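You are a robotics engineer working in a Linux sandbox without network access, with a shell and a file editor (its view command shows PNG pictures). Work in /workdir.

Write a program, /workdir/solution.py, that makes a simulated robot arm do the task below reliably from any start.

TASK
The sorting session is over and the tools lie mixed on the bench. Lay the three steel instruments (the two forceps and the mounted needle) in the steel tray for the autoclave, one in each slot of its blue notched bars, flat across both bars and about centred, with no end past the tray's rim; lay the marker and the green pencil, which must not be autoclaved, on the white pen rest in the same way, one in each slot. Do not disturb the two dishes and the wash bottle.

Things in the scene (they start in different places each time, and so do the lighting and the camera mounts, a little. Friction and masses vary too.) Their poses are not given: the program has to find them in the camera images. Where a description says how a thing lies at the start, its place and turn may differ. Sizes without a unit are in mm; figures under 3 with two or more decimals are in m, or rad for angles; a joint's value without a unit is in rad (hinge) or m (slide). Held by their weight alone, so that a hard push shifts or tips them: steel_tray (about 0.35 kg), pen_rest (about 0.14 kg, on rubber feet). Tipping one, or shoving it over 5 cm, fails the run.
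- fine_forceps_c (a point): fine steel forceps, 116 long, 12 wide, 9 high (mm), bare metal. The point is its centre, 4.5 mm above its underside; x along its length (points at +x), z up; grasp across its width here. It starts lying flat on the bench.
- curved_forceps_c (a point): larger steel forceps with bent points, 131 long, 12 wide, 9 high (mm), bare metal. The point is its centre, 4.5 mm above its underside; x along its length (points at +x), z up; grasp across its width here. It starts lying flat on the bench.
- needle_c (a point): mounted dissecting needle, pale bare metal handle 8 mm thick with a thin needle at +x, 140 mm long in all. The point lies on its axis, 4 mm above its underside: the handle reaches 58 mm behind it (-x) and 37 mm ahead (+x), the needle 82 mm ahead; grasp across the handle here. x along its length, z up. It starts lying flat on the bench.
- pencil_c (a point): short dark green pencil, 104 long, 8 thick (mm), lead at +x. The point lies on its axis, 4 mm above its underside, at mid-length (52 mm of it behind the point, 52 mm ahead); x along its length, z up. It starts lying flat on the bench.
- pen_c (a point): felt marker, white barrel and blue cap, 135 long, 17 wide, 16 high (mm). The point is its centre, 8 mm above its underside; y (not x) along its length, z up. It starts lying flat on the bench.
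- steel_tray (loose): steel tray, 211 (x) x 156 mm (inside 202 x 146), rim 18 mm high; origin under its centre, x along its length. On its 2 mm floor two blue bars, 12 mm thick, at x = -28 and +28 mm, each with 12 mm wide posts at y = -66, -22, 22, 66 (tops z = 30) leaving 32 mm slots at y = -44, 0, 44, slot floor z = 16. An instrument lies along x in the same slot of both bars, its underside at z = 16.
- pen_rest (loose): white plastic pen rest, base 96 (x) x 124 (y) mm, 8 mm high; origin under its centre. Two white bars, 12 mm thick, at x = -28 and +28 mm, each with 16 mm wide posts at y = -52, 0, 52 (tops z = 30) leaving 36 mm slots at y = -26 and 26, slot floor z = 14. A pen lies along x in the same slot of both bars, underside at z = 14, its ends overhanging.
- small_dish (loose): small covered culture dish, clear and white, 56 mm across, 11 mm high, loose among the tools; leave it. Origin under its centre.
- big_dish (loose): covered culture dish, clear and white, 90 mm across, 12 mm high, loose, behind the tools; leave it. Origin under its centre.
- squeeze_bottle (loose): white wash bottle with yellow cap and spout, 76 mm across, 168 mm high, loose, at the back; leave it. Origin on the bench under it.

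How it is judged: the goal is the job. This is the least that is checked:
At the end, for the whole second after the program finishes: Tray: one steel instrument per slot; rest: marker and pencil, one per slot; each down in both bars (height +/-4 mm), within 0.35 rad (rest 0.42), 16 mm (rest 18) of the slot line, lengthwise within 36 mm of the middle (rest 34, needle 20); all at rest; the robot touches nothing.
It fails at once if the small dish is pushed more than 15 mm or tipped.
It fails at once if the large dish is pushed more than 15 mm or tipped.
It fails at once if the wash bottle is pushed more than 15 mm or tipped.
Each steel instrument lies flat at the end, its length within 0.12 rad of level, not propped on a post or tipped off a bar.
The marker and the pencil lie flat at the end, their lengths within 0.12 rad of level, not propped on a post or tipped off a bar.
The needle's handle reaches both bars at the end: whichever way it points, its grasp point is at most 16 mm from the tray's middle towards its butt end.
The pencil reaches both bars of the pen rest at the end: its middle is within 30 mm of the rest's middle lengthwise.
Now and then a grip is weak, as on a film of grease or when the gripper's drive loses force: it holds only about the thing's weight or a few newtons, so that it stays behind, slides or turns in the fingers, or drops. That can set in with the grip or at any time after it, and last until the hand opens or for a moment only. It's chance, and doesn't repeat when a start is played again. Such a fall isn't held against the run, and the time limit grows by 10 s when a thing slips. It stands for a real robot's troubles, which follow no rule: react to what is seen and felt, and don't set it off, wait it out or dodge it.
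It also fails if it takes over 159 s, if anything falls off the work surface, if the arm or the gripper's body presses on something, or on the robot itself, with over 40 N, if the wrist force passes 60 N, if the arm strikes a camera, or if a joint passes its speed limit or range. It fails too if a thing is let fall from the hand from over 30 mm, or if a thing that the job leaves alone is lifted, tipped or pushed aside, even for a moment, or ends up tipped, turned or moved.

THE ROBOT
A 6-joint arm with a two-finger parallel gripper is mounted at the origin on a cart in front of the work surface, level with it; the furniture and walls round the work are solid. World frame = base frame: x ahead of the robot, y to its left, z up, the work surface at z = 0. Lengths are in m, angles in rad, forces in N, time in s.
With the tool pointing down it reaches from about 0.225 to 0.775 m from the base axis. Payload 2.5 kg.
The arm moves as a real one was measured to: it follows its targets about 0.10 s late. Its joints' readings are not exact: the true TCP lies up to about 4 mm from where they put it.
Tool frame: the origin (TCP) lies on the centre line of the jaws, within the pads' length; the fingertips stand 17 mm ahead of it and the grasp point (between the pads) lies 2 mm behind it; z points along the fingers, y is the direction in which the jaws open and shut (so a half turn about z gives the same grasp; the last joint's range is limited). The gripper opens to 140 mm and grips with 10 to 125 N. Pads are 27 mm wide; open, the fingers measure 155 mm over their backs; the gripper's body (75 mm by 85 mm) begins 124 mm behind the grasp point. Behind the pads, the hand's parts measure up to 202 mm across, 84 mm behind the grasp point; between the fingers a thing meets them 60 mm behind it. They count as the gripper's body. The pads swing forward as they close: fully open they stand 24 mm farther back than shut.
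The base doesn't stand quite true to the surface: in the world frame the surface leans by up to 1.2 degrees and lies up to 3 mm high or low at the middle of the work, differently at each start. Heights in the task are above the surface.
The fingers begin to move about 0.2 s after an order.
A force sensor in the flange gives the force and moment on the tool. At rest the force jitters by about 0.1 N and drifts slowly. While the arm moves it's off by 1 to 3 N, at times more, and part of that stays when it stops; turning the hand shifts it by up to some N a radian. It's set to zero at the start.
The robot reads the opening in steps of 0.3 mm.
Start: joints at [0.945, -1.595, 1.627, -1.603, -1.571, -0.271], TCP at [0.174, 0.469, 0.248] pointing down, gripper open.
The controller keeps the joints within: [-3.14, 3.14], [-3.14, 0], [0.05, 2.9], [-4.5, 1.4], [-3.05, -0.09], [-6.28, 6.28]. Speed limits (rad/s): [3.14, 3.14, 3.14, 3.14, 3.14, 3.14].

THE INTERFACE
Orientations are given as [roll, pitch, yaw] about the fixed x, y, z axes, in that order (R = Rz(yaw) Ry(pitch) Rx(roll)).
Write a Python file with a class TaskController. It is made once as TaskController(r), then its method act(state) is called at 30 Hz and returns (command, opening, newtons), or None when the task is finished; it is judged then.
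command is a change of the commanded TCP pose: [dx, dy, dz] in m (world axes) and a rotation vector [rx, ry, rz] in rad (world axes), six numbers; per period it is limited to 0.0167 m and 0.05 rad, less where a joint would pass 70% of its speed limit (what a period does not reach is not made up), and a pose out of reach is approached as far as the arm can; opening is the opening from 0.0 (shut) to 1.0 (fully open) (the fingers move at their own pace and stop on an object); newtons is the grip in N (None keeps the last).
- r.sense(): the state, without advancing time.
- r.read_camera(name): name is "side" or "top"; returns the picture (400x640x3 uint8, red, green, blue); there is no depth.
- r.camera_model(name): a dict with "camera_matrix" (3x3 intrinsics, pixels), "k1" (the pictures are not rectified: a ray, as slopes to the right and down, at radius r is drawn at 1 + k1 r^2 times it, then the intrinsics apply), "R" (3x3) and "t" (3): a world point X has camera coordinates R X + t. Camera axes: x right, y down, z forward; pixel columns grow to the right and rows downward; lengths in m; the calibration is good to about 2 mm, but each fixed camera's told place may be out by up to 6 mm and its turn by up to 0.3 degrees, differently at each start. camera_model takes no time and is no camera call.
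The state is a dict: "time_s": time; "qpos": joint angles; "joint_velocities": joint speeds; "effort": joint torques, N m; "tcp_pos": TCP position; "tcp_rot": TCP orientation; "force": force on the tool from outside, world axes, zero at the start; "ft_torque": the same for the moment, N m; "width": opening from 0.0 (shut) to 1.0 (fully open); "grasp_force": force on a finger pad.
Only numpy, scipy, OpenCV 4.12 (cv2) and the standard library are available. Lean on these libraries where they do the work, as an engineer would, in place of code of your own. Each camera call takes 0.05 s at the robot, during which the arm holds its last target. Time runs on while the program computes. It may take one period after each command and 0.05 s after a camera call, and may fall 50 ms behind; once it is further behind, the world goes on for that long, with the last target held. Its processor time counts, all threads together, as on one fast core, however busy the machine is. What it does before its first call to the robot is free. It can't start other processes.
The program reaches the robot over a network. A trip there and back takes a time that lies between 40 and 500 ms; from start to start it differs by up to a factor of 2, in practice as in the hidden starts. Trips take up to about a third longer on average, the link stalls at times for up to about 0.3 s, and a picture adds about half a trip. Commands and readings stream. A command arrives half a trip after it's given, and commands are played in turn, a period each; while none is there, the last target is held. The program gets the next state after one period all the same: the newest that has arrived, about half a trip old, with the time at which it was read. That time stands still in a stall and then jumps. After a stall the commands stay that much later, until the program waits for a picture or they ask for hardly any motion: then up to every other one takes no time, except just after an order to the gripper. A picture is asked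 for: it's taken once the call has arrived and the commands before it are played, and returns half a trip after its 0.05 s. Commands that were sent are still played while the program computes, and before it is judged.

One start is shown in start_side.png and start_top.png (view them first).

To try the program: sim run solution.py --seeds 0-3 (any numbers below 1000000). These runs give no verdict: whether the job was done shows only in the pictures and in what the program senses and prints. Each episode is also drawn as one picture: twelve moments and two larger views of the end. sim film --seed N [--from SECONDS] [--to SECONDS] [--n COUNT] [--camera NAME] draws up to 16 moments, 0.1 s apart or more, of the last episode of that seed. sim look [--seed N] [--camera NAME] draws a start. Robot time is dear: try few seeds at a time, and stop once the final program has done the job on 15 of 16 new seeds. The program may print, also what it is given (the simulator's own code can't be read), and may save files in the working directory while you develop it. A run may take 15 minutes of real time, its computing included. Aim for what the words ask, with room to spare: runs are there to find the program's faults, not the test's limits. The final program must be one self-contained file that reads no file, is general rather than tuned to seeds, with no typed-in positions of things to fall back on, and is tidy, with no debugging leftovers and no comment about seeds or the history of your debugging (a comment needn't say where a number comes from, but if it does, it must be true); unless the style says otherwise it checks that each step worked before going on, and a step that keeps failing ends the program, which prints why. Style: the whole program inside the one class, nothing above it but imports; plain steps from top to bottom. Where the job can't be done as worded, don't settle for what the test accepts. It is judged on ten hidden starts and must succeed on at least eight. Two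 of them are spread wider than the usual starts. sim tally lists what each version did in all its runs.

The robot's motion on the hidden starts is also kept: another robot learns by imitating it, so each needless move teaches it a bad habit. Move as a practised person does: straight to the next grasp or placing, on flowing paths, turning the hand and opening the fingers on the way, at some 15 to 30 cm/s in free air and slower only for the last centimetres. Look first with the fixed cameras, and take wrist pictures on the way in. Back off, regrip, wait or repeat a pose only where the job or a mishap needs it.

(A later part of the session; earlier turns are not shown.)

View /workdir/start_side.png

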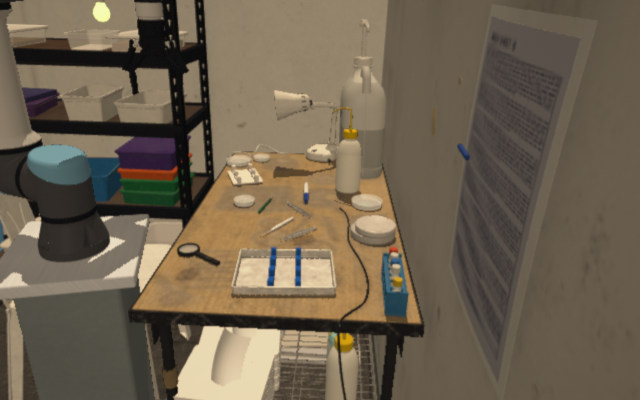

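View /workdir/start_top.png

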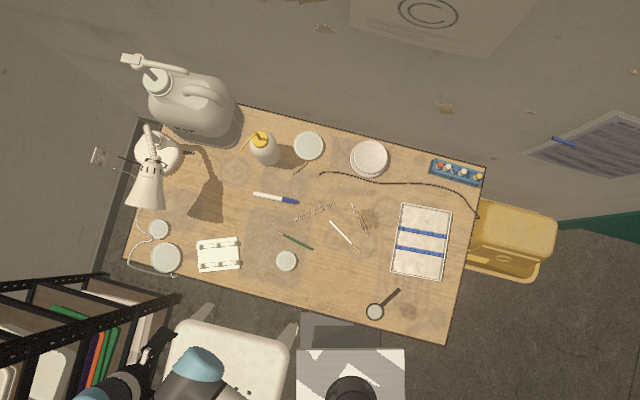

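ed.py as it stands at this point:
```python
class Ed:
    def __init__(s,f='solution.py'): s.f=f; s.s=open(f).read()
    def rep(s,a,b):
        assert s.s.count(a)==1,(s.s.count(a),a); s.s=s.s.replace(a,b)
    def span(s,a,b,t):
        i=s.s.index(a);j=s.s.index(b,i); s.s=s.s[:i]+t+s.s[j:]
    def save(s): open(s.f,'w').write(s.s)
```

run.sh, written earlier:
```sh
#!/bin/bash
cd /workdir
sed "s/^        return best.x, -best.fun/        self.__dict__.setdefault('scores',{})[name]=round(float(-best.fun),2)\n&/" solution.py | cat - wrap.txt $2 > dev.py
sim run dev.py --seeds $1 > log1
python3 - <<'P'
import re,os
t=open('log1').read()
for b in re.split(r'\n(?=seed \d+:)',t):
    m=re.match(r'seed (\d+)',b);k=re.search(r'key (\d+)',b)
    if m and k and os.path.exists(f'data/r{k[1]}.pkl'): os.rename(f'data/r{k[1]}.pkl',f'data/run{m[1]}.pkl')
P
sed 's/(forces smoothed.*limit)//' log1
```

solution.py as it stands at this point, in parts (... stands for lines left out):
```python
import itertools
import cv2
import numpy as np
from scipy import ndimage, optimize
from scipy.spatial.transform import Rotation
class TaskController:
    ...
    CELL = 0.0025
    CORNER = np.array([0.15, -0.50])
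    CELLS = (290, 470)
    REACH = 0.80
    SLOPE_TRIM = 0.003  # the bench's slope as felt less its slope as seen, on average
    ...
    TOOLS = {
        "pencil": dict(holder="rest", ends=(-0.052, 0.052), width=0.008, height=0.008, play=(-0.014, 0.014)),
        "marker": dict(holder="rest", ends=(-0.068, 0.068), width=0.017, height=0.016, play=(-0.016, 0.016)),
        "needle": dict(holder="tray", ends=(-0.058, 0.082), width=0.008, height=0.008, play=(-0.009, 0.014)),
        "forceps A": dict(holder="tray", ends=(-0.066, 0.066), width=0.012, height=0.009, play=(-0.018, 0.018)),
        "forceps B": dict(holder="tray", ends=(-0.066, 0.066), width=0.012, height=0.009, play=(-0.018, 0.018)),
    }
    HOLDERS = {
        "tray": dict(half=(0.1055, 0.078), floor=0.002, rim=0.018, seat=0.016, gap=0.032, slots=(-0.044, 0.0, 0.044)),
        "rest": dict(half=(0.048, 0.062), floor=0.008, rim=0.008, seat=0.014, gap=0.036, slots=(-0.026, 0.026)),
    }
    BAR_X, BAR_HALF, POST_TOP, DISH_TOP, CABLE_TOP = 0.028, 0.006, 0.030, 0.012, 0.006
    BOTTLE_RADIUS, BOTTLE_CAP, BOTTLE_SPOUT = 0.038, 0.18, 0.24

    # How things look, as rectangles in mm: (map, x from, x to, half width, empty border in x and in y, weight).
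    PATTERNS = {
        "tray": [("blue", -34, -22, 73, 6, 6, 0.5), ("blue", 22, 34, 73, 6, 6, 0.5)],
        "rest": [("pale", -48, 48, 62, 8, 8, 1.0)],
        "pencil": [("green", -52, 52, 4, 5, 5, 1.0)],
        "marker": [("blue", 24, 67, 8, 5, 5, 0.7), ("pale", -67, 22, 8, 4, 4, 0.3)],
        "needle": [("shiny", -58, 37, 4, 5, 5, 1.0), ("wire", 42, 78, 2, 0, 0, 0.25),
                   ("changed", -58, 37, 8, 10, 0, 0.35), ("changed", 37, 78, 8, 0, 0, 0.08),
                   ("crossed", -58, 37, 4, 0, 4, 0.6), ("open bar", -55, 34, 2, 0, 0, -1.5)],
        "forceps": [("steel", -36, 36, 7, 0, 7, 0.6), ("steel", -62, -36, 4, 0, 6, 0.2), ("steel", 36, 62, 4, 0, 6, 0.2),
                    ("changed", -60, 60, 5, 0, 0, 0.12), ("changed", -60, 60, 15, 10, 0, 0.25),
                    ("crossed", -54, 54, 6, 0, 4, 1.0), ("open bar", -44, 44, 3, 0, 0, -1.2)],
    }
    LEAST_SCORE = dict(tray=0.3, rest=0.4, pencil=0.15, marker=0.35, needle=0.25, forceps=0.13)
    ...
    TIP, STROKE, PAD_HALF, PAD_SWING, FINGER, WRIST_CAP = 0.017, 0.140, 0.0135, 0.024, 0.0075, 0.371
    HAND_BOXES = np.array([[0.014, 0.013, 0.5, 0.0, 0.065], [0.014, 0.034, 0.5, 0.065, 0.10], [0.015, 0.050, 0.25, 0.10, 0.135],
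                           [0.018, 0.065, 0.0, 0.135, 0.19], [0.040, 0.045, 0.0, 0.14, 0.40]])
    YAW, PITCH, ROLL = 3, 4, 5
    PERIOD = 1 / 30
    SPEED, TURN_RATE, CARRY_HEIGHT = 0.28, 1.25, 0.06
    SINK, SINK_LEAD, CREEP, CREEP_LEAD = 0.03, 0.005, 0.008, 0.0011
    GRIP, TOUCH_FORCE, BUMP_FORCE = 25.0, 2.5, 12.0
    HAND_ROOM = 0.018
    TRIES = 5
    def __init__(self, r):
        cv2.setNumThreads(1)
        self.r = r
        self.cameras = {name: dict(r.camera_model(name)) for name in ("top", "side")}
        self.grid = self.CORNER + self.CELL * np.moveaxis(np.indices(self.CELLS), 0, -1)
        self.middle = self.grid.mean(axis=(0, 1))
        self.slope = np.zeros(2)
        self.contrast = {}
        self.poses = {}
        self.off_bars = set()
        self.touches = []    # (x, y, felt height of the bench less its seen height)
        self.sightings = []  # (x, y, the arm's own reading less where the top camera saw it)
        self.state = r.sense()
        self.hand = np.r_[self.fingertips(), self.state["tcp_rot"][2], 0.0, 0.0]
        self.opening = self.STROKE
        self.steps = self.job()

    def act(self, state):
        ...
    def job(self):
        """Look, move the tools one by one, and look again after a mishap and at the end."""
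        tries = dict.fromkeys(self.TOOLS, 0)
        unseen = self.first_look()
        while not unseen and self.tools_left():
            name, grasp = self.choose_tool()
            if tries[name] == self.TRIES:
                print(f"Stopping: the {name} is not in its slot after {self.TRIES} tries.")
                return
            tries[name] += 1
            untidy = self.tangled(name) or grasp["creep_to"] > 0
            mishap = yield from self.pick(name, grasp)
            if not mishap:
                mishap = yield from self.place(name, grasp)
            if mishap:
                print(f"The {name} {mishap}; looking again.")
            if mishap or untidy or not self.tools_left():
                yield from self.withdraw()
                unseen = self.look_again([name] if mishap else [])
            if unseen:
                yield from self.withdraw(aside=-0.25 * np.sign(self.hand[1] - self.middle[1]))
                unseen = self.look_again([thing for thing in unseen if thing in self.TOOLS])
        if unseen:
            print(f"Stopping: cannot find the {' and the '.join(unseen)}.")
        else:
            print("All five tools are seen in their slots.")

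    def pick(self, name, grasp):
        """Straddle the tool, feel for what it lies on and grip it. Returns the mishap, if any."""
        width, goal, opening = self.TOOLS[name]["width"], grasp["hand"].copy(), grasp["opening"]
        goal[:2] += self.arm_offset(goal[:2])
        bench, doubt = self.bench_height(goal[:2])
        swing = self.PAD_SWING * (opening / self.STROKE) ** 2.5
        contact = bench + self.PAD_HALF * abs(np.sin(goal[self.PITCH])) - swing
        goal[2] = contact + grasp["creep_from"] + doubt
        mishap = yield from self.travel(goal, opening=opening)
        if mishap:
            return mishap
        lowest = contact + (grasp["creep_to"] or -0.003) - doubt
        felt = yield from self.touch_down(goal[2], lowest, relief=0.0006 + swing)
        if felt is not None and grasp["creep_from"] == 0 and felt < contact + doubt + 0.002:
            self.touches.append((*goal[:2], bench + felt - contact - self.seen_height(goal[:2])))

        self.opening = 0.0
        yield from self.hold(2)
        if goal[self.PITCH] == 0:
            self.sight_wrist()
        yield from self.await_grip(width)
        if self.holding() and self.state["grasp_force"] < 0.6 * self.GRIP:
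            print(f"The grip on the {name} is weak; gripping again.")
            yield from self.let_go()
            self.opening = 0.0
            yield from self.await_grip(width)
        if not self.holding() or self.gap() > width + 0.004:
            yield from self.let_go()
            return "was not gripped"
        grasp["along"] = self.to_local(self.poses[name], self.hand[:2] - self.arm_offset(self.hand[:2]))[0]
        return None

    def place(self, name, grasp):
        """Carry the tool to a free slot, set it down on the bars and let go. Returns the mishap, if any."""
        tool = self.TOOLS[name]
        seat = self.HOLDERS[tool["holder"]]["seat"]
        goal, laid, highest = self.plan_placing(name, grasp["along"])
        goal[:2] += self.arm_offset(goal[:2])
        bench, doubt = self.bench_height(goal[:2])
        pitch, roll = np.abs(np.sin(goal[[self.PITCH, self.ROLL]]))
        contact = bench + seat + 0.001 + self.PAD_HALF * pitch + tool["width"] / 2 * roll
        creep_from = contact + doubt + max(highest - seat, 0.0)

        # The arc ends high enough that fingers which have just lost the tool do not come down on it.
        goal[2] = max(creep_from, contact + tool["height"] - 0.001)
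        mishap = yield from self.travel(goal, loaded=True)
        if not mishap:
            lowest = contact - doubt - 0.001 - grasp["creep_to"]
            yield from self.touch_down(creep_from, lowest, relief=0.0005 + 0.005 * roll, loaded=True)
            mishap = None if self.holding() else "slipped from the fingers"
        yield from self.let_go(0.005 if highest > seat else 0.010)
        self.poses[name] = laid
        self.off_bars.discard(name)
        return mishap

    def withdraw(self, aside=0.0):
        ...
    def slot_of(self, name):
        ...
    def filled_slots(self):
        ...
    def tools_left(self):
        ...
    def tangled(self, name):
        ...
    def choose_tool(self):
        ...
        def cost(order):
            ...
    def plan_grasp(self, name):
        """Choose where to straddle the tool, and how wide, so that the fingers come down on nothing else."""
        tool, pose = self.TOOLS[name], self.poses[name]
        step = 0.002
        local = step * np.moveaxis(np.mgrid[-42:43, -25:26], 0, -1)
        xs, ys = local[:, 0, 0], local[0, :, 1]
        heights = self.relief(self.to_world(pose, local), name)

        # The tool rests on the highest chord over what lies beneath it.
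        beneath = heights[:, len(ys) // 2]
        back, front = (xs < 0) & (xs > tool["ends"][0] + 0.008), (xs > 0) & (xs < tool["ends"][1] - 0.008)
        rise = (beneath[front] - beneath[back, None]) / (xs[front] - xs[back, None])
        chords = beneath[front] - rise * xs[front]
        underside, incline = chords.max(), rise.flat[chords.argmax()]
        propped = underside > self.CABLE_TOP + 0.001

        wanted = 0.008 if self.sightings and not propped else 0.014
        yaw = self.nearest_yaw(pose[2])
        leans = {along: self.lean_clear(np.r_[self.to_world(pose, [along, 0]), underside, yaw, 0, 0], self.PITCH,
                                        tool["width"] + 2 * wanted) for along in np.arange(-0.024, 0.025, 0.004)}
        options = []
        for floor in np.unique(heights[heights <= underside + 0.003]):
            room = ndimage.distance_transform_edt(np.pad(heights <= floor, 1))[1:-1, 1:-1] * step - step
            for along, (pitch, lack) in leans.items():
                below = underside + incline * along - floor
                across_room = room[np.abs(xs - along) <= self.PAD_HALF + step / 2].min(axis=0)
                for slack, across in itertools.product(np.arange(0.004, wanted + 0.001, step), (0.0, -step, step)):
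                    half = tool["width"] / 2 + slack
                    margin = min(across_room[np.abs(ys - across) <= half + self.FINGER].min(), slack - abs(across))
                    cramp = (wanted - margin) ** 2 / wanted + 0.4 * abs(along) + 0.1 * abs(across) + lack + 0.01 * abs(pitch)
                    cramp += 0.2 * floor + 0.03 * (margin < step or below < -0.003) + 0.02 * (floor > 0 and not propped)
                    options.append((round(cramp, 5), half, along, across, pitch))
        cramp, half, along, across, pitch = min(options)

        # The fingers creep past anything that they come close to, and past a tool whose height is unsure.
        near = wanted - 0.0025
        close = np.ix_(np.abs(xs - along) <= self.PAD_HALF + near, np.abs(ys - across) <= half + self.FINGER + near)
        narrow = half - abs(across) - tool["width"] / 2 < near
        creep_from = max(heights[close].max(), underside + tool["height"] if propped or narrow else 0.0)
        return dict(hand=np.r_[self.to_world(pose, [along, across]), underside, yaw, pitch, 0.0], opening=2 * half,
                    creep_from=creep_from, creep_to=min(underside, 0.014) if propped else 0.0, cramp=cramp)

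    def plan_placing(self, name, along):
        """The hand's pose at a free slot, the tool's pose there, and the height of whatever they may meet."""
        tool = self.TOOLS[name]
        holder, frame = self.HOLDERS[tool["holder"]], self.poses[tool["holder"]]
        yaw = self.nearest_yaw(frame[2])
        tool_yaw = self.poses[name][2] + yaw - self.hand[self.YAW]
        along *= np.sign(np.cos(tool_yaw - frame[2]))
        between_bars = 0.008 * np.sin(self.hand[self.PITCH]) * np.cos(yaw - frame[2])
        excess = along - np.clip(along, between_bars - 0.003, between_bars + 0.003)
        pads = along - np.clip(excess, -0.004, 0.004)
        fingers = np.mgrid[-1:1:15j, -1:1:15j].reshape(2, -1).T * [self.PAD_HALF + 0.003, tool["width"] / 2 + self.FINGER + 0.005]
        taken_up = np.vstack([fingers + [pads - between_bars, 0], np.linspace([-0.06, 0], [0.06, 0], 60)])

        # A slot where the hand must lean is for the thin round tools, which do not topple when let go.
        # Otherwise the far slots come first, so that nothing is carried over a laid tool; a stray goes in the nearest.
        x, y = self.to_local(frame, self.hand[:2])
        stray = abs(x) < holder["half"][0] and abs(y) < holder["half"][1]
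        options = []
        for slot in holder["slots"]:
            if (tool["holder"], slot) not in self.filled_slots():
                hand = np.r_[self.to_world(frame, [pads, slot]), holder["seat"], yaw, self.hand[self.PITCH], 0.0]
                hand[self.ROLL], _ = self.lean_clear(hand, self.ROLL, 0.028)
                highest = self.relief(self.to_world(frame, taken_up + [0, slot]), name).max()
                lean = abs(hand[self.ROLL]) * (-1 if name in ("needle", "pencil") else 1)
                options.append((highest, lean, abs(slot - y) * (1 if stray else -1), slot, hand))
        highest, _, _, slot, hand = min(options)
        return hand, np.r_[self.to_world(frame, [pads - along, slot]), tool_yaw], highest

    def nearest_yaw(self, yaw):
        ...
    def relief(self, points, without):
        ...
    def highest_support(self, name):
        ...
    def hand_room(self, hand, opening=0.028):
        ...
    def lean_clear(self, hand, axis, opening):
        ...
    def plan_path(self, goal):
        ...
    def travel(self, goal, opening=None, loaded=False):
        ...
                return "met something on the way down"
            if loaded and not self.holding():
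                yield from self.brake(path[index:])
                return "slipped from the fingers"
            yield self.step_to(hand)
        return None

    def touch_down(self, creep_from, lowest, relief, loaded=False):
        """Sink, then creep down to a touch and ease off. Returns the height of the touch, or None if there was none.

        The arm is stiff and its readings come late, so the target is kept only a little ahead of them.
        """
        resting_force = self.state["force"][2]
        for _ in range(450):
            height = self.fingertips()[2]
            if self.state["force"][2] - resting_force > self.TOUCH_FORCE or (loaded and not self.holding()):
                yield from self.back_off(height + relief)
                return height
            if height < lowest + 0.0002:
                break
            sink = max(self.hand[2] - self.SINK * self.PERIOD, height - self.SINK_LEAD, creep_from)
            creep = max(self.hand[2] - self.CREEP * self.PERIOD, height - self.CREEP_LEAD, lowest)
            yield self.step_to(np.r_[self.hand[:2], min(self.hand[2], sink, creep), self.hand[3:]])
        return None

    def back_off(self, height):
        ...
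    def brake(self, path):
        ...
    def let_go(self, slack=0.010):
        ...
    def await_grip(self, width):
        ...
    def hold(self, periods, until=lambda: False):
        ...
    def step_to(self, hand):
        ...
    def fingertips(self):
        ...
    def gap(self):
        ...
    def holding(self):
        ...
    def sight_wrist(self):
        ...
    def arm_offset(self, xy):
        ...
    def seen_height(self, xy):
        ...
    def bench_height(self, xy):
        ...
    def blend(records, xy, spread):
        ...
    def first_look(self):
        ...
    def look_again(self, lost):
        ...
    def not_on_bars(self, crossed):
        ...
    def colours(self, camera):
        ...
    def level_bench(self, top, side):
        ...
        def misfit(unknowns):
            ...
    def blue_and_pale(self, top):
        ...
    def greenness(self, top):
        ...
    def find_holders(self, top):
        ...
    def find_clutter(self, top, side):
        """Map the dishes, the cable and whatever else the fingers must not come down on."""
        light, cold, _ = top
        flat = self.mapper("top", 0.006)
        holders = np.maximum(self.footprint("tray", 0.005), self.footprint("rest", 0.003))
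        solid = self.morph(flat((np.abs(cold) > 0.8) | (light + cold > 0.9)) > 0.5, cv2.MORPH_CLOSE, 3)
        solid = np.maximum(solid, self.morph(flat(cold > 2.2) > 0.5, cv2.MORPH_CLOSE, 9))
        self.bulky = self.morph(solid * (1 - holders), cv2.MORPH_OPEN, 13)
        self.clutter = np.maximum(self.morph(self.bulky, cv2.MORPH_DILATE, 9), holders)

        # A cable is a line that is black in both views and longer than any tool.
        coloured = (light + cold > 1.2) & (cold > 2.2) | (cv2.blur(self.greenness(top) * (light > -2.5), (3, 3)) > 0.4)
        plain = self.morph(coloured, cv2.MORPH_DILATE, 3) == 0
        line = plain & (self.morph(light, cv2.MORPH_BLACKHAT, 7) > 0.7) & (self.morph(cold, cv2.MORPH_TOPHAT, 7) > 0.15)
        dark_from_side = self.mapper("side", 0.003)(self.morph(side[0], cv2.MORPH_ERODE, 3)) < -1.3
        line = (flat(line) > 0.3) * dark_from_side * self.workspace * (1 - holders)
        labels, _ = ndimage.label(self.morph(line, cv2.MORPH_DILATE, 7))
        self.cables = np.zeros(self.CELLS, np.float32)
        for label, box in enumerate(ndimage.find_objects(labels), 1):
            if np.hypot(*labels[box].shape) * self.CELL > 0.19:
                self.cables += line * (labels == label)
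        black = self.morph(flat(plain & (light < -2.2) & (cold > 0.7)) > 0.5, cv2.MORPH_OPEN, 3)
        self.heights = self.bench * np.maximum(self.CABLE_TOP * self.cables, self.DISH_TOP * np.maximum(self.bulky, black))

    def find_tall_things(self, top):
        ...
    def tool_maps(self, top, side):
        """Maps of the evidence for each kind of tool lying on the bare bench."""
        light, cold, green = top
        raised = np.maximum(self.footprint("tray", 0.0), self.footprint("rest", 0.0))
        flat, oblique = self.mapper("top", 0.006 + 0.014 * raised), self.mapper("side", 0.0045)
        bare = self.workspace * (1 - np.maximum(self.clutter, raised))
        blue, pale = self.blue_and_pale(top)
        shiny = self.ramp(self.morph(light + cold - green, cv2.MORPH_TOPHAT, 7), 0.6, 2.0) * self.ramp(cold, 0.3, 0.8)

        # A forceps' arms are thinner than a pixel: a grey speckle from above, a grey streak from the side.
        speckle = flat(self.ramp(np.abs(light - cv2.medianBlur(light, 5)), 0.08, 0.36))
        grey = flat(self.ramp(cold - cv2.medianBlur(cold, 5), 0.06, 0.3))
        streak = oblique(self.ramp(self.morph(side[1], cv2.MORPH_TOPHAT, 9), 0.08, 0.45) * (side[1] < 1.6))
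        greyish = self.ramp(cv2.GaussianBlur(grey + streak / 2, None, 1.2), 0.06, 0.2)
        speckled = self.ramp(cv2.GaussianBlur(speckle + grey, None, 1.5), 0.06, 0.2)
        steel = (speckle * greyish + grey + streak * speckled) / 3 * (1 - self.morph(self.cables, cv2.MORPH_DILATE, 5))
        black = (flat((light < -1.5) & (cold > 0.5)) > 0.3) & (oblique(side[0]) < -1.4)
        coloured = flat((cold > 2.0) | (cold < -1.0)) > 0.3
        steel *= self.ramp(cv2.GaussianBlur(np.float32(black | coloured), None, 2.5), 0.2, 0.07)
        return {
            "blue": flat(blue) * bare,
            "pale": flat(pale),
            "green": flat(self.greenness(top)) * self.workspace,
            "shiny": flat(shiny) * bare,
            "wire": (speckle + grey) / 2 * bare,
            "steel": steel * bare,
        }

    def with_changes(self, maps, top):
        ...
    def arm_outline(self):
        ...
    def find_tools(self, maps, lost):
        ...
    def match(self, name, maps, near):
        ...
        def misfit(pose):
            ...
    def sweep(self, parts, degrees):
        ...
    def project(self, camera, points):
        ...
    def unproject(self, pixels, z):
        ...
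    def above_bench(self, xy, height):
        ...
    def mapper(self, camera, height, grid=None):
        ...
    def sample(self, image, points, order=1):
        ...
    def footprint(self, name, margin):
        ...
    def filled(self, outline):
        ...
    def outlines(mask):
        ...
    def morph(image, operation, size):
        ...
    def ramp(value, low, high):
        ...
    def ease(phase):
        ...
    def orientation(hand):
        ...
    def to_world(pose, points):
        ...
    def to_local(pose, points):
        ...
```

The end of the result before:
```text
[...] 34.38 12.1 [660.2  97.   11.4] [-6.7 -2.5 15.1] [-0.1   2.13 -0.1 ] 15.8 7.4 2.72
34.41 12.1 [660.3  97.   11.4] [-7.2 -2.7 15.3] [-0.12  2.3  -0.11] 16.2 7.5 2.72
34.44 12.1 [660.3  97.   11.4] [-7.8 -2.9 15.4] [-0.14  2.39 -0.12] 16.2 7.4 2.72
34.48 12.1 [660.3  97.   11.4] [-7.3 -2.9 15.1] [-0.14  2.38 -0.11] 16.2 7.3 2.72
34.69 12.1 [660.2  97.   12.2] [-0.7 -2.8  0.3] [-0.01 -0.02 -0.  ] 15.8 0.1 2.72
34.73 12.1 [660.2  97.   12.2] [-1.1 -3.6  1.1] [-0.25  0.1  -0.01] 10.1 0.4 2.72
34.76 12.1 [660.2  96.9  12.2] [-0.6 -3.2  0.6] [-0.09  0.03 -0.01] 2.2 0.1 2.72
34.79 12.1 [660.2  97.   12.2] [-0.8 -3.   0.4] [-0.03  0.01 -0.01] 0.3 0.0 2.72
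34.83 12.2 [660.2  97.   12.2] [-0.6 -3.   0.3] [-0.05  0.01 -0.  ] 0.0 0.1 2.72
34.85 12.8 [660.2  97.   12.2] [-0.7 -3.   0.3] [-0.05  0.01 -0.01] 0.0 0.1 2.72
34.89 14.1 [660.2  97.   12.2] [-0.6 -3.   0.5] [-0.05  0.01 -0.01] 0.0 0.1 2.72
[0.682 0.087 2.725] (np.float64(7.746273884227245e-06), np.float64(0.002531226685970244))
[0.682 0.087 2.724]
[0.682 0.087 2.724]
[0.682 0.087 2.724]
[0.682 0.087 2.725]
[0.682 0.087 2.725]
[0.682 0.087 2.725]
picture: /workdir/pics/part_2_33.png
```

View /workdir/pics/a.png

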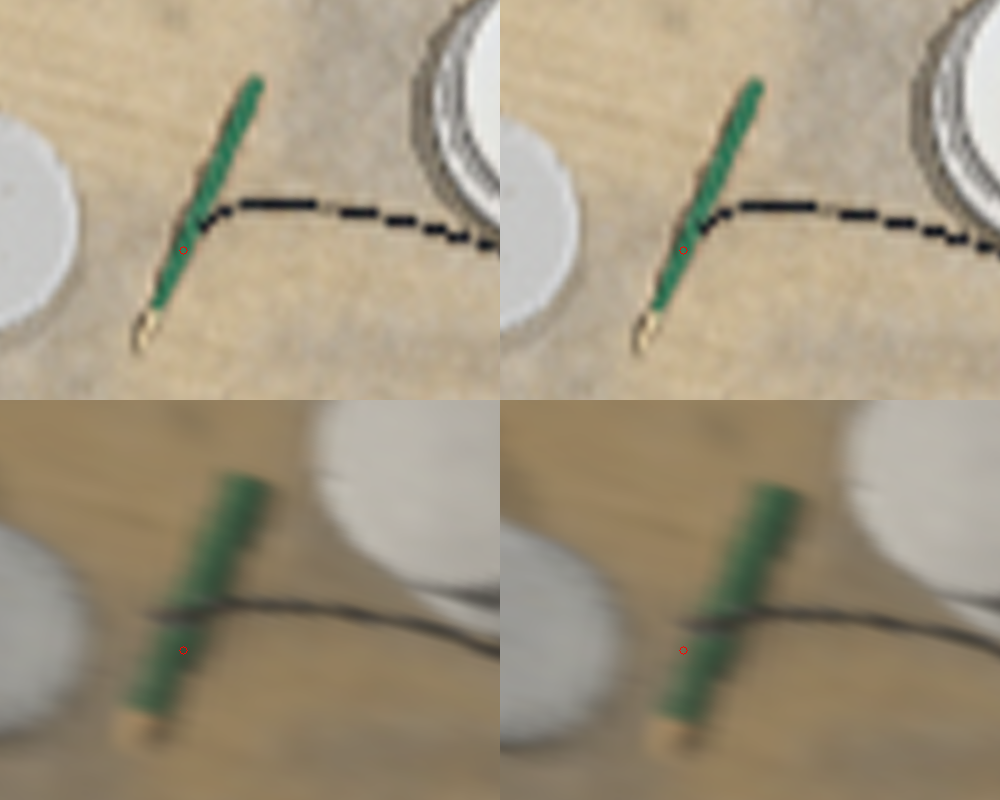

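```bash
cd /workdir; export OMP_NUM_THREADS=1; python3 - <<'E'
from ed import *
e=Ed()
e.rep('0.030, 0.012, 0.006','0.030, 0.012, 0.013')
e.rep('''        self.cables = np.zeros(self.CELLS, np.float32)
        for label, box in enumerate(ndimage.find_objects(labels), 1):
            if np.hypot(*labels[box].shape) * self.CELL > 0.19:
                self.cables += line * (labels == label)
''','''        long = [label for label, box in enumerate(ndimage.find_objects(labels), 1)
                if np.hypot(*labels[box].shape) * self.CELL > 0.19]
        self.cables = self.morph(line * np.isin(labels, long), cv2.MORPH_DILATE, 5)
''')
e.rep('(1 - self.morph(self.cables, cv2.MORPH_DILATE, 5))','(1 - self.cables)')
e.rep('''        heights = self.relief(self.to_world(pose, local), name)
''','''        points = self.to_world(pose, local)
        heights = self.relief(points, name)
''')
e.rep('''over what lies beneath it.
        beneath = heights[:, len(ys) // 2]''','''over what lies beneath it; a cable may as well pass above it.
        beneath = (heights * (1 - self.sample(self.cables, points, order=0)))[:, len(ys) // 2]''')
e.rep('underside > self.CABLE_TOP + 0.001','underside > 0.007')
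e.rep('''                below = underside + incline * along - floor
''','''                below = underside + incline * along - floor
                missed = sum(np.linalg.norm(self.to_world(pose, [along, 0]) - spot) < 0.014 for spot in self.misses)
''')
e.rep('''                    cramp = (wanted - margin) ** 2 / wanted + 0.4 * abs(along) + 0.1 * abs(across) + lack + 0.01 * abs(pitch)
                    cramp += 0.2 * floor + 0.03 * (margin < step or below < -0.003) + 0.02 * (floor > 0 and not propped)
''','''                    cramp = ((wanted - margin) ** 2 / wanted + 0.4 * abs(along) + 0.1 * abs(across)
                             + lack + 0.01 * abs(pitch) + 0.2 * floor + 0.025 * missed
                             + 0.03 * (margin < step or below < -0.003) + 0.02 * (floor > 0 and not propped))
''')
e.rep('''        options = []
        for floor in''','''
        # "cramp" adds up all that speaks against a grasp.
        options = []
        for floor in''')
e.rep('''            if not mishap:
                mishap = yield from self.place(name, grasp)
''','''            if mishap:
                self.misses.append(grasp["hand"][:2])
            else:
                mishap = yield from self.place(name, grasp)
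''')
e.rep("        self.touches = []","        self.misses = []     # (x, y) of the grasps that failed\n        self.touches = []")
e.rep('''        if felt is not None and grasp["creep_from"] == 0 and felt < contact + doubt + 0.002:''','''        if felt is not None and grasp["creep_from"] == 0 and felt < goal[2] + 0.002:''')
e.s=e.s.replace('relief=0.0','ease_off=0.0').replace('lowest, relief, loaded','lowest, ease_off, loaded').replace('height + relief','height + ease_off')
e.save()
E
python3 tv.py '[33,39,9,11,16,32,10]' | cut -c1-170; ./run.sh 33-33; sed -n '425,$p' solution.py
```

```text
33 [] 1.09 0.03 [-0.8  -0.26] [0.78, 0.96, 0.66, 0.73, 0.83, 0.38, 0.34, 0.09, 0.17] 417
     | pencil op16 fl13 cr42 [0. 0.] p0 r76
39 [] 1.05 0.03 [0.74 0.73] [0.78, 0.93, 0.63, 0.69, 0.79, 0.36, 0.29, 0.05, 0.17] 379
     | forceps B op20 fl13 cr5 [-0.  2.] p0 r98
9 [] 1.02 0.027 [-0.72 -0.36] [0.76, 0.95, 0.64, 0.69, 0.76, 0.33, 0.31, 0.09, 0.19] 367
11 [] 1.06 0.028 [ 0.69 -0.6 ] [0.79, 0.96, 0.63, 0.72, 0.9, 0.38, 0.36, 0.07, 0.18] 279
     [tray-0.044 roll-18 lack0]
16 [] 0.99 0.028 [ 0.15 -0.58] [0.78, 0.95, 0.64, 0.7, 0.76, 0.38, 0.34, 0.09, 0.18] 357
32 [] 1.01 0.027 [0.61 0.01] [0.79, 0.96, 0.67, 0.72, 0.75, 0.36, 0.33, 0.07, 0.17] 319
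10 [] 0.99 0.028 [-0.9  0.2] [0.78, 0.96, 0.61, 0.7, 0.83, 0.36, 0.32, 0.06, 0.3] 444
seed 33: stopped at 3.93 s: the program stopped with an error, or used up its computing time (3.93 s, 1.13 s of it while the program computed)
  peaks : {'wrist_N': 1.55, 'joint_speed': 0.45}
  printed:
    Traceback (most recent call last):
      File "/workdir/dev.py", line 857, in act
        c=super().act(st); s.D['log'].append((st,s.hand.copy(),s.opening))
      File "/workdir/dev.py", line 86, in act
        command = next(self.steps, None)
      File "/workdir/dev.py", line 102, in job
        mishap = yield from self.pick(name, grasp)
                 ^^^^^^^^^^^^^^^^^^^^^^^^^^^^^^^^^
      File "/workdir/dev.py", line 862, in pick
        m=yield from super().pick(n,g)
          ^^^^^^^^^^^^^^^^^^^^^^^^^^^^
      File "/workdir/dev.py", line 132, in pick
        felt = yield from self.touch_down(goal[2], lowest, ease_off=0.0006 + swing)
                          ~~~~~~~~~~~~~~~^^^^^^^^^^^^^^^^^^^^^^^^^^^^^^^^^^^^^^^^^^
    TypeError: TaskController.touch_down() got an unexpected keyword argument 'ease_off'
    key 985440
seed 33 drawn, picture: /workdir/pics/film_62_33.png
1 run
            self.opening = self.gap() + slack
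            yield from self.hold(60, until=lambda: self.gap() > self.opening - 0.3 * slack)

    def await_grip(self, width):
        """Wait until the fingers have come to rest on the tool, or have shut on nothing."""
        last = self.state
        for _ in range(45):
            yield self.step_to(self.hand)
            still = self.state["time_s"] > last["time_s"] and abs(self.state["width"] - last["width"]) < 0.003
            if still and self.gap() < width + 0.004:
                return
            last = self.state

    def hold(self, periods, until=lambda: False):
        for _ in range(periods):
            if until():
                return
            yield self.step_to(self.hand)

    def step_to(self, hand):
        """The command that takes the target from the present hand pose to this one."""
        before, after = self.orientation(self.hand), self.orientation(hand)
        shift = hand[:3] - self.hand[:3] + before.apply([0, 0, self.TIP]) - after.apply([0, 0, self.TIP])
        self.hand = hand
        return np.r_[shift, (after * before.inv()).as_rotvec()]

    def fingertips(self):
        return self.state["tcp_pos"] + Rotation.from_euler("xyz", self.state["tcp_rot"]).apply([0, 0, self.TIP])

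    def gap(self):
        return self.state["width"] * self.STROKE

    def holding(self):
        return self.gap() > 0.003

    # ------------------------------------------------------------------ from the camera's frame to the arm's

    def sight_wrist(self):
        """Compare the arm's reading with where the top camera sees the blue cap on the tool's axis."""
        _, _, green = self.colours("top")
        cap = self.hand[:3] + [0, 0, self.WRIST_CAP]
        tint = np.median(cv2.getRectSubPix(green, (9, 9), tuple(self.project("top", cap))))
        blobs = self.morph((green > 0.68 * tint) & (green < 1.6 * tint), cv2.MORPH_OPEN, 9)
        for outline in self.outlines(blobs):
            if cv2.contourArea(outline) > 400:
                rim = self.unproject(outline, cap[2])[:, :2] - cap[:2]
                centre, axes, _ = cv2.fitEllipse(np.float32(1000 * rim))
                if np.hypot(*centre) < 20 and 68 < min(axes) and max(axes) < 86:
                    self.sightings.append((*self.hand[:2], *(-np.array(centre) / 1000)))

    def arm_offset(self, xy):
        return self.blend(self.sightings, xy, 0.25) if self.sightings else np.zeros(2)

    def seen_height(self, xy):
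        return (xy - self.middle) @ (self.slope + self.SLOPE_TRIM)

    def bench_height(self, xy):
        """The bench's height as the arm reads it, and by how much that may be out."""
        seen = self.seen_height(xy)
        if not self.touches:
            return seen, 0.009
        nearest = min(np.hypot(*(xy - touch[:2])) for touch in self.touches)
        return seen + self.blend(self.touches, xy, 0.03)[0], 0.0012 + 0.008 * nearest

    @staticmethod
    def blend(records, xy, spread):
        """Mean of the values of (x, y, values...) records, the nearer ones counting more."""
        records = np.array(records)
        return np.average(records[:, 2:], axis=0, weights=1 / (spread ** 2 + ((records[:, :2] - xy) ** 2).sum(axis=1)))

    # ------------------------------------------------------------------ looking

    def first_look(self):
        """Find the bench, the holders, the obstacles and the tools. Returns the names of what was not found."""
        top, side = self.colours("top"), self.colours("side")
        wood = self.morph(self.mapper("top", 0.0)((np.abs(top[1]) < 0.65) & (top[0] > -3.5)) > 0.8, cv2.MORPH_OPEN, 7)
        self.bench = self.filled(cv2.convexHull(max(self.outlines(wood), key=cv2.contourArea)))
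        self.workspace = self.morph(self.bench, cv2.MORPH_ERODE, 7) * (np.linalg.norm(self.grid, axis=-1) < self.REACH)
        self.level_bench(top, side)
        unseen = self.find_holders(top)
        self.find_clutter(top, side)
        self.find_tall_things(top)
        unseen += self.find_tools(self.tool_maps(top, side), list(self.TOOLS))
        self.first_view, self.first_poses = top, dict(self.poses)
        self.first_places = sum(self.footprint(name, 0.01) for name in self.TOOLS if name in self.poses) > 0
        return unseen

    def look_again(self, lost):
        """Update the holders' and the tools' poses. Returns the names of what was not found."""
        top, side = self.colours("top"), self.colours("side")
        unseen = self.find_holders(top)
        maps = self.with_changes(self.tool_maps(top, side), top)
        missing = self.find_tools(maps, lost)
        unsure = [name for name in self.not_on_bars(maps["crossed"]) if name not in lost]
        if unsure:
            missing = self.find_tools(maps, unsure + lost)
        self.off_bars = set(self.not_on_bars(maps["crossed"]))
        return unseen + missing

    def not_on_bars(self, crossed):
        """The instruments that seem to lie in a slot, yet do not hide some blue of both bars."""
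        ahead = self.to_local(self.poses["tray"], self.grid)[..., 0] > 0
        hidden = {name: crossed * self.footprint(name, 0.004) * self.CELL ** 2 for name, tool in self.TOOLS.items()
                  if tool["holder"] == "tray" and self.slot_of(name) is not None}
        return [name for name, area in hidden.items() if min(area[ahead].sum(), area[~ahead].sum()) < 25e-6]

    def colours(self, camera):
        """Take a picture as (lightness, blue over red, green over red), all logarithmic.

        The ratios hardly change in shadow. Bare wood is 0 in all three, and grey is about 1 in the second.
        """
        red, green, blue = cv2.split(np.log(self.r.read_camera(camera).astype(np.float32) + 8))
        channels = cv2.merge([green, blue - red, green - red])
        pixels = self.project(camera, self.above_bench(self.grid[::4, ::4], 0.0)).astype(np.float32)
        samples = cv2.remap(channels, pixels, None, cv2.INTER_LINEAR).reshape(-1, 3)
        wood = np.median(samples[samples[:, 1] < np.percentile(samples[:, 1], 45)], axis=0)
        contrast = self.contrast.setdefault(camera, np.percentile(samples[:, 1], 72) - wood[1])
        return cv2.split((channels - wood) / np.float32(contrast))

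    def level_bench(self, top, side):
        """Fit the bench's lean and the side camera's mounting so that the stains agree in both views."""
        stains, bare = {}, {}
        for camera, (_, cold, _) in (("top", top), ("side", side)):
            flat = self.mapper(camera, 0.0)
            mask = bare[camera] = flat(self.morph(np.abs(cold) < 0.85, cv2.MORPH_ERODE, 5)) * self.bench
            fine, coarse = [cv2.GaussianBlur(flat(cold) * mask, None, sigma) / (cv2.GaussianBlur(mask, None, sigma) + 1e-3)
                            for sigma in (2, 16)]
            stains[camera] = fine - coarse
        use = bare["top"] * bare["side"] > 0.9
        use[::2] = use[:, ::2] = False
        xy, wanted = self.grid[use], stains["top"][use]
        model = self.cameras["side"]
        eye = -model["R"].T @ model["t"]

        def misfit(unknowns):
            slope, turn, shift, gain = np.split(unknowns, [2, 5, 8])
            rays = Rotation.from_rotvec(turn).apply(np.c_[xy, (xy - self.middle) @ slope] - eye - shift)
            seen = self.sample(stains["side"], eye[:2] - rays[:, :2] * eye[2] / rays[:, 2:])
            return np.r_[(seen * (1 + gain) - wanted) / 0.08, turn / 0.0007, shift / 0.001]

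        fit = optimize.least_squares(misfit, np.zeros(9), x_scale=[0.01] * 8 + [0.2], loss="soft_l1", f_scale=2,
                                     max_nfev=20, ftol=1e-4)
        self.slope, turn, shift, _ = np.split(fit.x, [2, 5, 8])
        model["R"] = model["R"] @ Rotation.from_rotvec(turn).as_matrix()
        model["t"] = -model["R"] @ (eye + shift)

    def blue_and_pale(self, top):
        light, cold, green = top
        return (self.ramp(cold, 2.2, 3.6) * self.ramp(cold - green, 1.0, 1.6),
                self.ramp(cold, 0.6, 1.0) * self.ramp(cold, 3.0, 2.2) * self.ramp(light, -3.2, -2.4))

    def greenness(self, top):
        _, cold, green = top
        return self.ramp(green - 0.55 * cold, 0.25, 0.8)

    def find_holders(self, top):
        blue, pale = self.blue_and_pale(top)
        maps = {"blue": self.mapper("top", 0.018)(blue) * self.bench, "pale": self.mapper("top", 0.006)(pale) * self.bench}
        unseen = []
        for name in self.HOLDERS:
            self.poses[name], found = self.match(name, maps, self.poses.get(name))
            maps["pale"] *= 1 - self.footprint(name, 0.002)
            if not found:
                unseen.append(name)
        return unseen

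    def find_clutter(self, top, side):
        """Map the dishes, the cable and whatever else the fingers must not come down on."""
        light, cold, _ = top
        flat = self.mapper("top", 0.006)
        holders = np.maximum(self.footprint("tray", 0.005), self.footprint("rest", 0.003))
        solid = self.morph(flat((np.abs(cold) > 0.8) | (light + cold > 0.9)) > 0.5, cv2.MORPH_CLOSE, 3)
        solid = np.maximum(solid, self.morph(flat(cold > 2.2) > 0.5, cv2.MORPH_CLOSE, 9))
        self.bulky = self.morph(solid * (1 - holders), cv2.MORPH_OPEN, 13)
        self.clutter = np.maximum(self.morph(self.bulky, cv2.MORPH_DILATE, 9), holders)

        # A cable is a line that is black in both views and longer than any tool.
        coloured = (light + cold > 1.2) & (cold > 2.2) | (cv2.blur(self.greenness(top) * (light > -2.5), (3, 3)) > 0.4)
        plain = self.morph(coloured, cv2.MORPH_DILATE, 3) == 0
        line = plain & (self.morph(light, cv2.MORPH_BLACKHAT, 7) > 0.7) & (self.morph(cold, cv2.MORPH_TOPHAT, 7) > 0.15)
        dark_from_side = self.mapper("side", 0.003)(self.morph(side[0], cv2.MORPH_ERODE, 3)) < -1.3
        line = (flat(line) > 0.3) * dark_from_side * self.workspace * (1 - holders)
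        labels, _ = ndimage.label(self.morph(line, cv2.MORPH_DILATE, 7))
        long = [label for label, box in enumerate(ndimage.find_objects(labels), 1)
                if np.hypot(*labels[box].shape) * self.CELL > 0.19]
        self.cables = self.morph(line * np.isin(labels, long), cv2.MORPH_DILATE, 5)
        black = self.morph(flat(plain & (light < -2.2) & (cold > 0.7)) > 0.5, cv2.MORPH_OPEN, 3)
        self.heights = self.bench * np.maximum(self.CABLE_TOP * self.cables, self.DISH_TOP * np.maximum(self.bulky, black))

    def find_tall_things(self, top):
        """Gather points on what the hand's body must keep clear of: the bottle and the lamp."""
        light, cold, green = top

        # The bottle stands under the largest yellow patch over the bench; the thin part of that is its spout.
        tall = [np.zeros((0, 3))]
        bottle = np.full(2, np.inf)
        patches = [outline for outline in self.outlines(cold - green < -1.0)
                   if self.sample(self.bench, self.unproject(outline, self.BOTTLE_CAP)[:, :2]).mean() > 0.8]
        if patches:
            outline = max(patches, key=cv2.contourArea)
            depth = ndimage.distance_transform_edt(cv2.fillPoly(np.zeros(cold.shape, np.uint8), [outline], 1))
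            bottle = self.unproject(np.argwhere(depth > 0.7 * depth.max()).mean(axis=0)[::-1], self.BOTTLE_CAP)[0, :2]
            angle, z = np.mgrid[0:2 * np.pi:0.3, 0.02:self.BOTTLE_CAP:0.025].reshape(2, -1)
            tall.append(np.c_[bottle + self.BOTTLE_RADIUS * np.c_[np.cos(angle), np.sin(angle)], z])
            tall.append(self.unproject(outline[::3], self.BOTTLE_SPOUT))

        # Any other white thing that is not round like a dish is taken to stand as high as the hand's knuckles.
        for outline in self.outlines(self.morph(self.bulky * (self.mapper("top", 0.006)(light) > -0.5), cv2.MORPH_OPEN, 13)):
            rim = self.grid[outline[::4, 0, 1], outline[::4, 0, 0]]
            is_round = cv2.contourArea(outline) > 0.72 * np.pi * cv2.minEnclosingCircle(outline)[1] ** 2
            if not is_round and self.sample(self.bench, rim).mean() > 0.1 and np.linalg.norm(rim - bottle, axis=1).min() > 0.07:
                pixels = self.project("top", self.above_bench(rim, 0.006))
                tall += [self.unproject(pixels, z) for z in (0.18, 0.22)]
        self.tall = np.vstack(tall)

    def tool_maps(self, top, side):
        """Maps of the evidence for each kind of tool lying on the bare bench."""
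        light, cold, green = top
        raised = np.maximum(self.footprint("tray", 0.0), self.footprint("rest", 0.0))
        flat, oblique = self.mapper("top", 0.006 + 0.014 * raised), self.mapper("side", 0.0045)
        bare = self.workspace * (1 - np.maximum(self.clutter, raised))
        blue, pale = self.blue_and_pale(top)
        shiny = self.ramp(self.morph(light + cold - green, cv2.MORPH_TOPHAT, 7), 0.6, 2.0) * self.ramp(cold, 0.3, 0.8)

        # A forceps' arms are thinner than a pixel: a grey speckle from above, a grey streak from the side.
        speckle = flat(self.ramp(np.abs(light - cv2.medianBlur(light, 5)), 0.08, 0.36))
        grey = flat(self.ramp(cold - cv2.medianBlur(cold, 5), 0.06, 0.3))
        streak = oblique(self.ramp(self.morph(side[1], cv2.MORPH_TOPHAT, 9), 0.08, 0.45) * (side[1] < 1.6))
        greyish = self.ramp(cv2.GaussianBlur(grey + streak / 2, None, 1.2), 0.06, 0.2)
        speckled = self.ramp(cv2.GaussianBlur(speckle + grey, None, 1.5), 0.06, 0.2)
        steel = (speckle * greyish + grey + streak * speckled) / 3 * (1 - self.cables)
        black = (flat((light < -1.5) & (cold > 0.5)) > 0.3) & (oblique(side[0]) < -1.4)
        coloured = flat((cold > 2.0) | (cold < -1.0)) > 0.3
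        steel *= self.ramp(cv2.GaussianBlur(np.float32(black | coloured), None, 2.5), 0.2, 0.07)
        return {
            "blue": flat(blue) * bare,
            "pale": flat(pale),
            "green": flat(self.greenness(top)) * self.workspace,
            "shiny": flat(shiny) * bare,
            "wire": (speckle + grey) / 2 * bare,
            "steel": steel * bare,
        }

    def with_changes(self, maps, top):
        """Weigh the evidence by what has changed since the first look; on the holders, that is all there is to see."""
        source = self.grid.copy()
        for name in self.HOLDERS:
            if np.linalg.norm((self.poses[name] - self.first_poses[name]) * [1, 1, 0.07]) > 0.0015:
                on = self.footprint(name, 0.008) > 0
                source[on] = self.to_world(self.first_poses[name], self.to_local(self.poses[name], source[on]))
        now, then = self.mapper("top", 0.02), self.mapper("top", 0.02, source)
        covered = self.workspace * np.max([self.clutter, self.footprint("tray", 0.0), self.footprint("rest", 0.0)], axis=0)
        lighter, colder = [now(top[channel]) - then(self.first_view[channel]) for channel in (0, 1)]
        lighter -= np.median(lighter[covered > 0])
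        colder -= np.median(colder[covered > 0])

        x, y = np.moveaxis(np.abs(self.to_local(self.poses["tray"], self.grid)), -1, 0)
        bars = (np.abs(x - self.BAR_X) < 0.009) & (y < 0.078)
        crossed = bars * self.ramp(-cv2.GaussianBlur(colder, None, 0.8), 0.25, 0.7)
        changed = self.ramp(np.abs(lighter), 0.12, 0.35)
        changed -= self.morph(changed, cv2.MORPH_OPEN, 13)
        whiter = np.where(bars, crossed * self.ramp(lighter, 0.4, 1.0), self.ramp(lighter + 1.5 * colder, 0.15, 0.45))
        fresh = cv2.GaussianBlur(np.abs(colder) + 0.3 * changed, None, 1.0) > 0.14
        lively = (self.morph(fresh, cv2.MORPH_DILATE, 7) > 0) | self.first_places
        visible = 1 - self.arm_outline()
        return {
            "blue": (maps["blue"] + covered * now(self.blue_and_pale(top)[0]) * (colder > 1)) * visible,
            "pale": maps["pale"],
            "green": maps["green"] * lively * visible,
            "shiny": (maps["shiny"] * lively + covered * whiter) * visible,
            "wire": maps["wire"] * lively * visible,
            "steel": maps["steel"] * lively * visible,
            "changed": covered * np.where(bars, crossed, changed) * visible,
            "crossed": crossed,
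            "open bar": bars * (now(top[1]) > 2.5) * self.ramp(self.morph(crossed, cv2.MORPH_DILATE, 5), 0.7, 0.2),
        }

    def arm_outline(self):
        """The part of the map that the withdrawn arm may hide from the top camera."""
        angle = np.arange(0, 2 * np.pi, 0.4)
        ring = np.c_[np.cos(angle), np.sin(angle), 0 * angle]
        rings = [self.hand[:3] + [0, 0, up] + radius * ring for up, radius in ((0.0, 0.035), (0.17, 0.075), (0.39, 0.06))]
        points = self.unproject(self.project("top", np.vstack(rings + [0.2 * ring])), 0.0)[:, :2]
        return self.filled(cv2.convexHull(np.int32((points - self.CORNER)[:, ::-1] / self.CELL)))

    def find_tools(self, maps, lost):
        """Look for each tool where it should be, then search everywhere for the lost ones."""
        queue = [(name, self.poses[name]) for name in self.TOOLS if name not in lost] + [(name, None) for name in lost]
        unseen = []
        while queue:
            name, near = queue.pop(0)
            pose, found = self.match(name, maps, near)
            if found:
                self.poses[name] = pose
                elsewhere = 1 - self.footprint(name, 0.005)
                maps = {key: image if key in ("pale", "open bar") else image * elsewhere for key, image in maps.items()}
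            elif near is not None:
                queue.append((name, None))
            else:
                unseen.append(name)
        return unseen

    def match(self, name, maps, near):
        """Fit a thing's pattern to the maps, near a pose or anywhere. Returns the pose and whether it fits."""
        kind = name.split()[0]
        parts = []
        for key, back, front, half, end, side, weight in self.PATTERNS[kind]:
            if key not in maps:
                continue
            step = 2 if name in self.HOLDERS else 1
            x, y = np.mgrid[back - end:front + end:step, -half - side:half + side:step].reshape(2, -1) + step / 2
            inside = (x > back) & (x < front) & (np.abs(y) < half)
            parts.append((np.float32(maps[key]), np.c_[x, y] / 1000, np.where(inside, weight, -0.6 * weight) / inside.sum()))

        def misfit(pose):
            return -sum(weights @ self.sample(image, self.to_world(pose, points)) for image, points, weights in parts)

        starts = [near] if near is not None else self.sweep(parts, 360 if kind in ("marker", "needle") else 180)
        simplex = np.vstack([np.zeros(3), np.diag([0.003, 0.003, 0.04])])
        fits = [optimize.minimize(misfit, start, method="Nelder-Mead",
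                                  options=dict(initial_simplex=start + simplex, xatol=5e-4, fatol=5e-4)) for start in starts]
        best = min(fits, key=lambda fit: fit.fun)
        return best.x, -best.fun > self.LEAST_SCORE[kind]

    def sweep(self, parts, degrees):
        """Correlate a pattern with the maps at every turn. Returns the three best poses."""
        reach = int(max(np.hypot(*points.T).max() for _, points, _ in parts) / self.CELL) + 2
        peaks = []
        for yaw in np.radians(np.arange(0, degrees, 6)):
            response = 0
            for image, points, weights in parts:
                cells = np.round(self.to_world(np.array([0, 0, yaw]), points) / self.CELL).astype(int) + reach
                kernel = np.zeros((2 * reach + 1, 2 * reach + 1))
                np.add.at(kernel, tuple(cells.T), weights)
                response = response + cv2.matchTemplate(image, np.float32(kernel), cv2.TM_CCORR)
            _, peak, _, (column, row) = cv2.minMaxLoc(response)
            peaks.append((peak, *self.grid[row + reach, column + reach], yaw))
        return [np.array(peak[1:]) for peak in sorted(peaks)[-3:]]

    # ------------------------------------------------------------------ geometry and picture helpers

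    def project(self, camera, points):
        model = self.cameras[camera]
        seen = points @ model["R"].T + model["t"]
        slopes = seen[..., :2] / seen[..., 2:]
        slopes *= 1 + model["k1"] * (slopes[..., :1] ** 2 + slopes[..., 1:] ** 2)
        return slopes * np.diag(model["camera_matrix"])[:2] + model["camera_matrix"][:2, 2]

    def unproject(self, pixels, z):
        """The points at height z that the top camera sees at these pixels."""
        model = self.cameras["top"]
        slopes = cv2.undistortPoints(np.array(pixels, float).reshape(-1, 1, 2), model["camera_matrix"],
                                     np.array([model["k1"], 0, 0, 0]))[:, 0]
        rays = np.c_[slopes, np.ones(len(slopes))] @ model["R"]
        eye = -model["R"].T @ model["t"]
        return eye + rays * (z - eye[2]) / rays[:, 2:]

    def above_bench(self, xy, height):
        z = (xy - self.middle) @ self.slope + height
        return np.concatenate([xy, z[..., None]], axis=-1)

    def mapper(self, camera, height, grid=None):
        """A function that resamples the camera's pictures onto the map, at a height above the bench."""
        pixels = self.project(camera, self.above_bench(self.grid if grid is None else grid, height)).astype(np.float32)
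        return lambda image: cv2.remap(image.astype(np.float32), pixels, None, cv2.INTER_LINEAR)

    def sample(self, image, points, order=1):
        return ndimage.map_coordinates(image, np.moveaxis((points - self.CORNER) / self.CELL, -1, 0), order=order)

    def footprint(self, name, margin):
        if name in self.HOLDERS:
            front, half = self.HOLDERS[name]["half"]
            back = -front
        else:
            (back, front), half = self.TOOLS[name]["ends"], self.TOOLS[name]["width"] / 2
        back, front, half = back - margin, front + margin, half + margin
        corners = self.to_world(self.poses[name], [[back, -half], [front, -half], [front, half], [back, half]])
        return self.filled(np.round((corners - self.CORNER) / self.CELL)[:, ::-1].astype(np.int32))

    def filled(self, outline):
        return cv2.fillPoly(np.zeros(self.CELLS, np.float32), [outline], 1.0)

    @staticmethod
    def outlines(mask):
        return cv2.findContours(mask.astype(np.uint8), cv2.RETR_EXTERNAL, cv2.CHAIN_APPROX_NONE)[0]

    @staticmethod
    def morph(image, operation, size):
        return cv2.morphologyEx(image.astype(np.float32), operation, cv2.getStructuringElement(cv2.MORPH_ELLIPSE, (size, size)))

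    @staticmethod
    def ramp(value, low, high):
        return np.clip((value - low) / (high - low), 0.0, 1.0)

    @staticmethod
    def ease(phase):
        phase = np.clip(phase, 0.0, 1.0)
        return phase ** 3 * (10 - 15 * phase + 6 * phase ** 2)

    @staticmethod
    def orientation(hand):
        return Rotation.from_euler("ZXY", [hand[3], np.pi + hand[5], hand[4]])

    @staticmethod
    def to_world(pose, points):
        cos, sin = np.cos(pose[2]), np.sin(pose[2])
        return np.asarray(points) @ np.array([[cos, sin], [-sin, cos]]) + pose[:2]

    @staticmethod
    def to_local(pose, points):
        cos, sin = np.cos(pose[2]), np.sin(pose[2])
        return (np.asarray(points) - pose[:2]) @ np.array([[cos, -sin], [sin, cos]])
```

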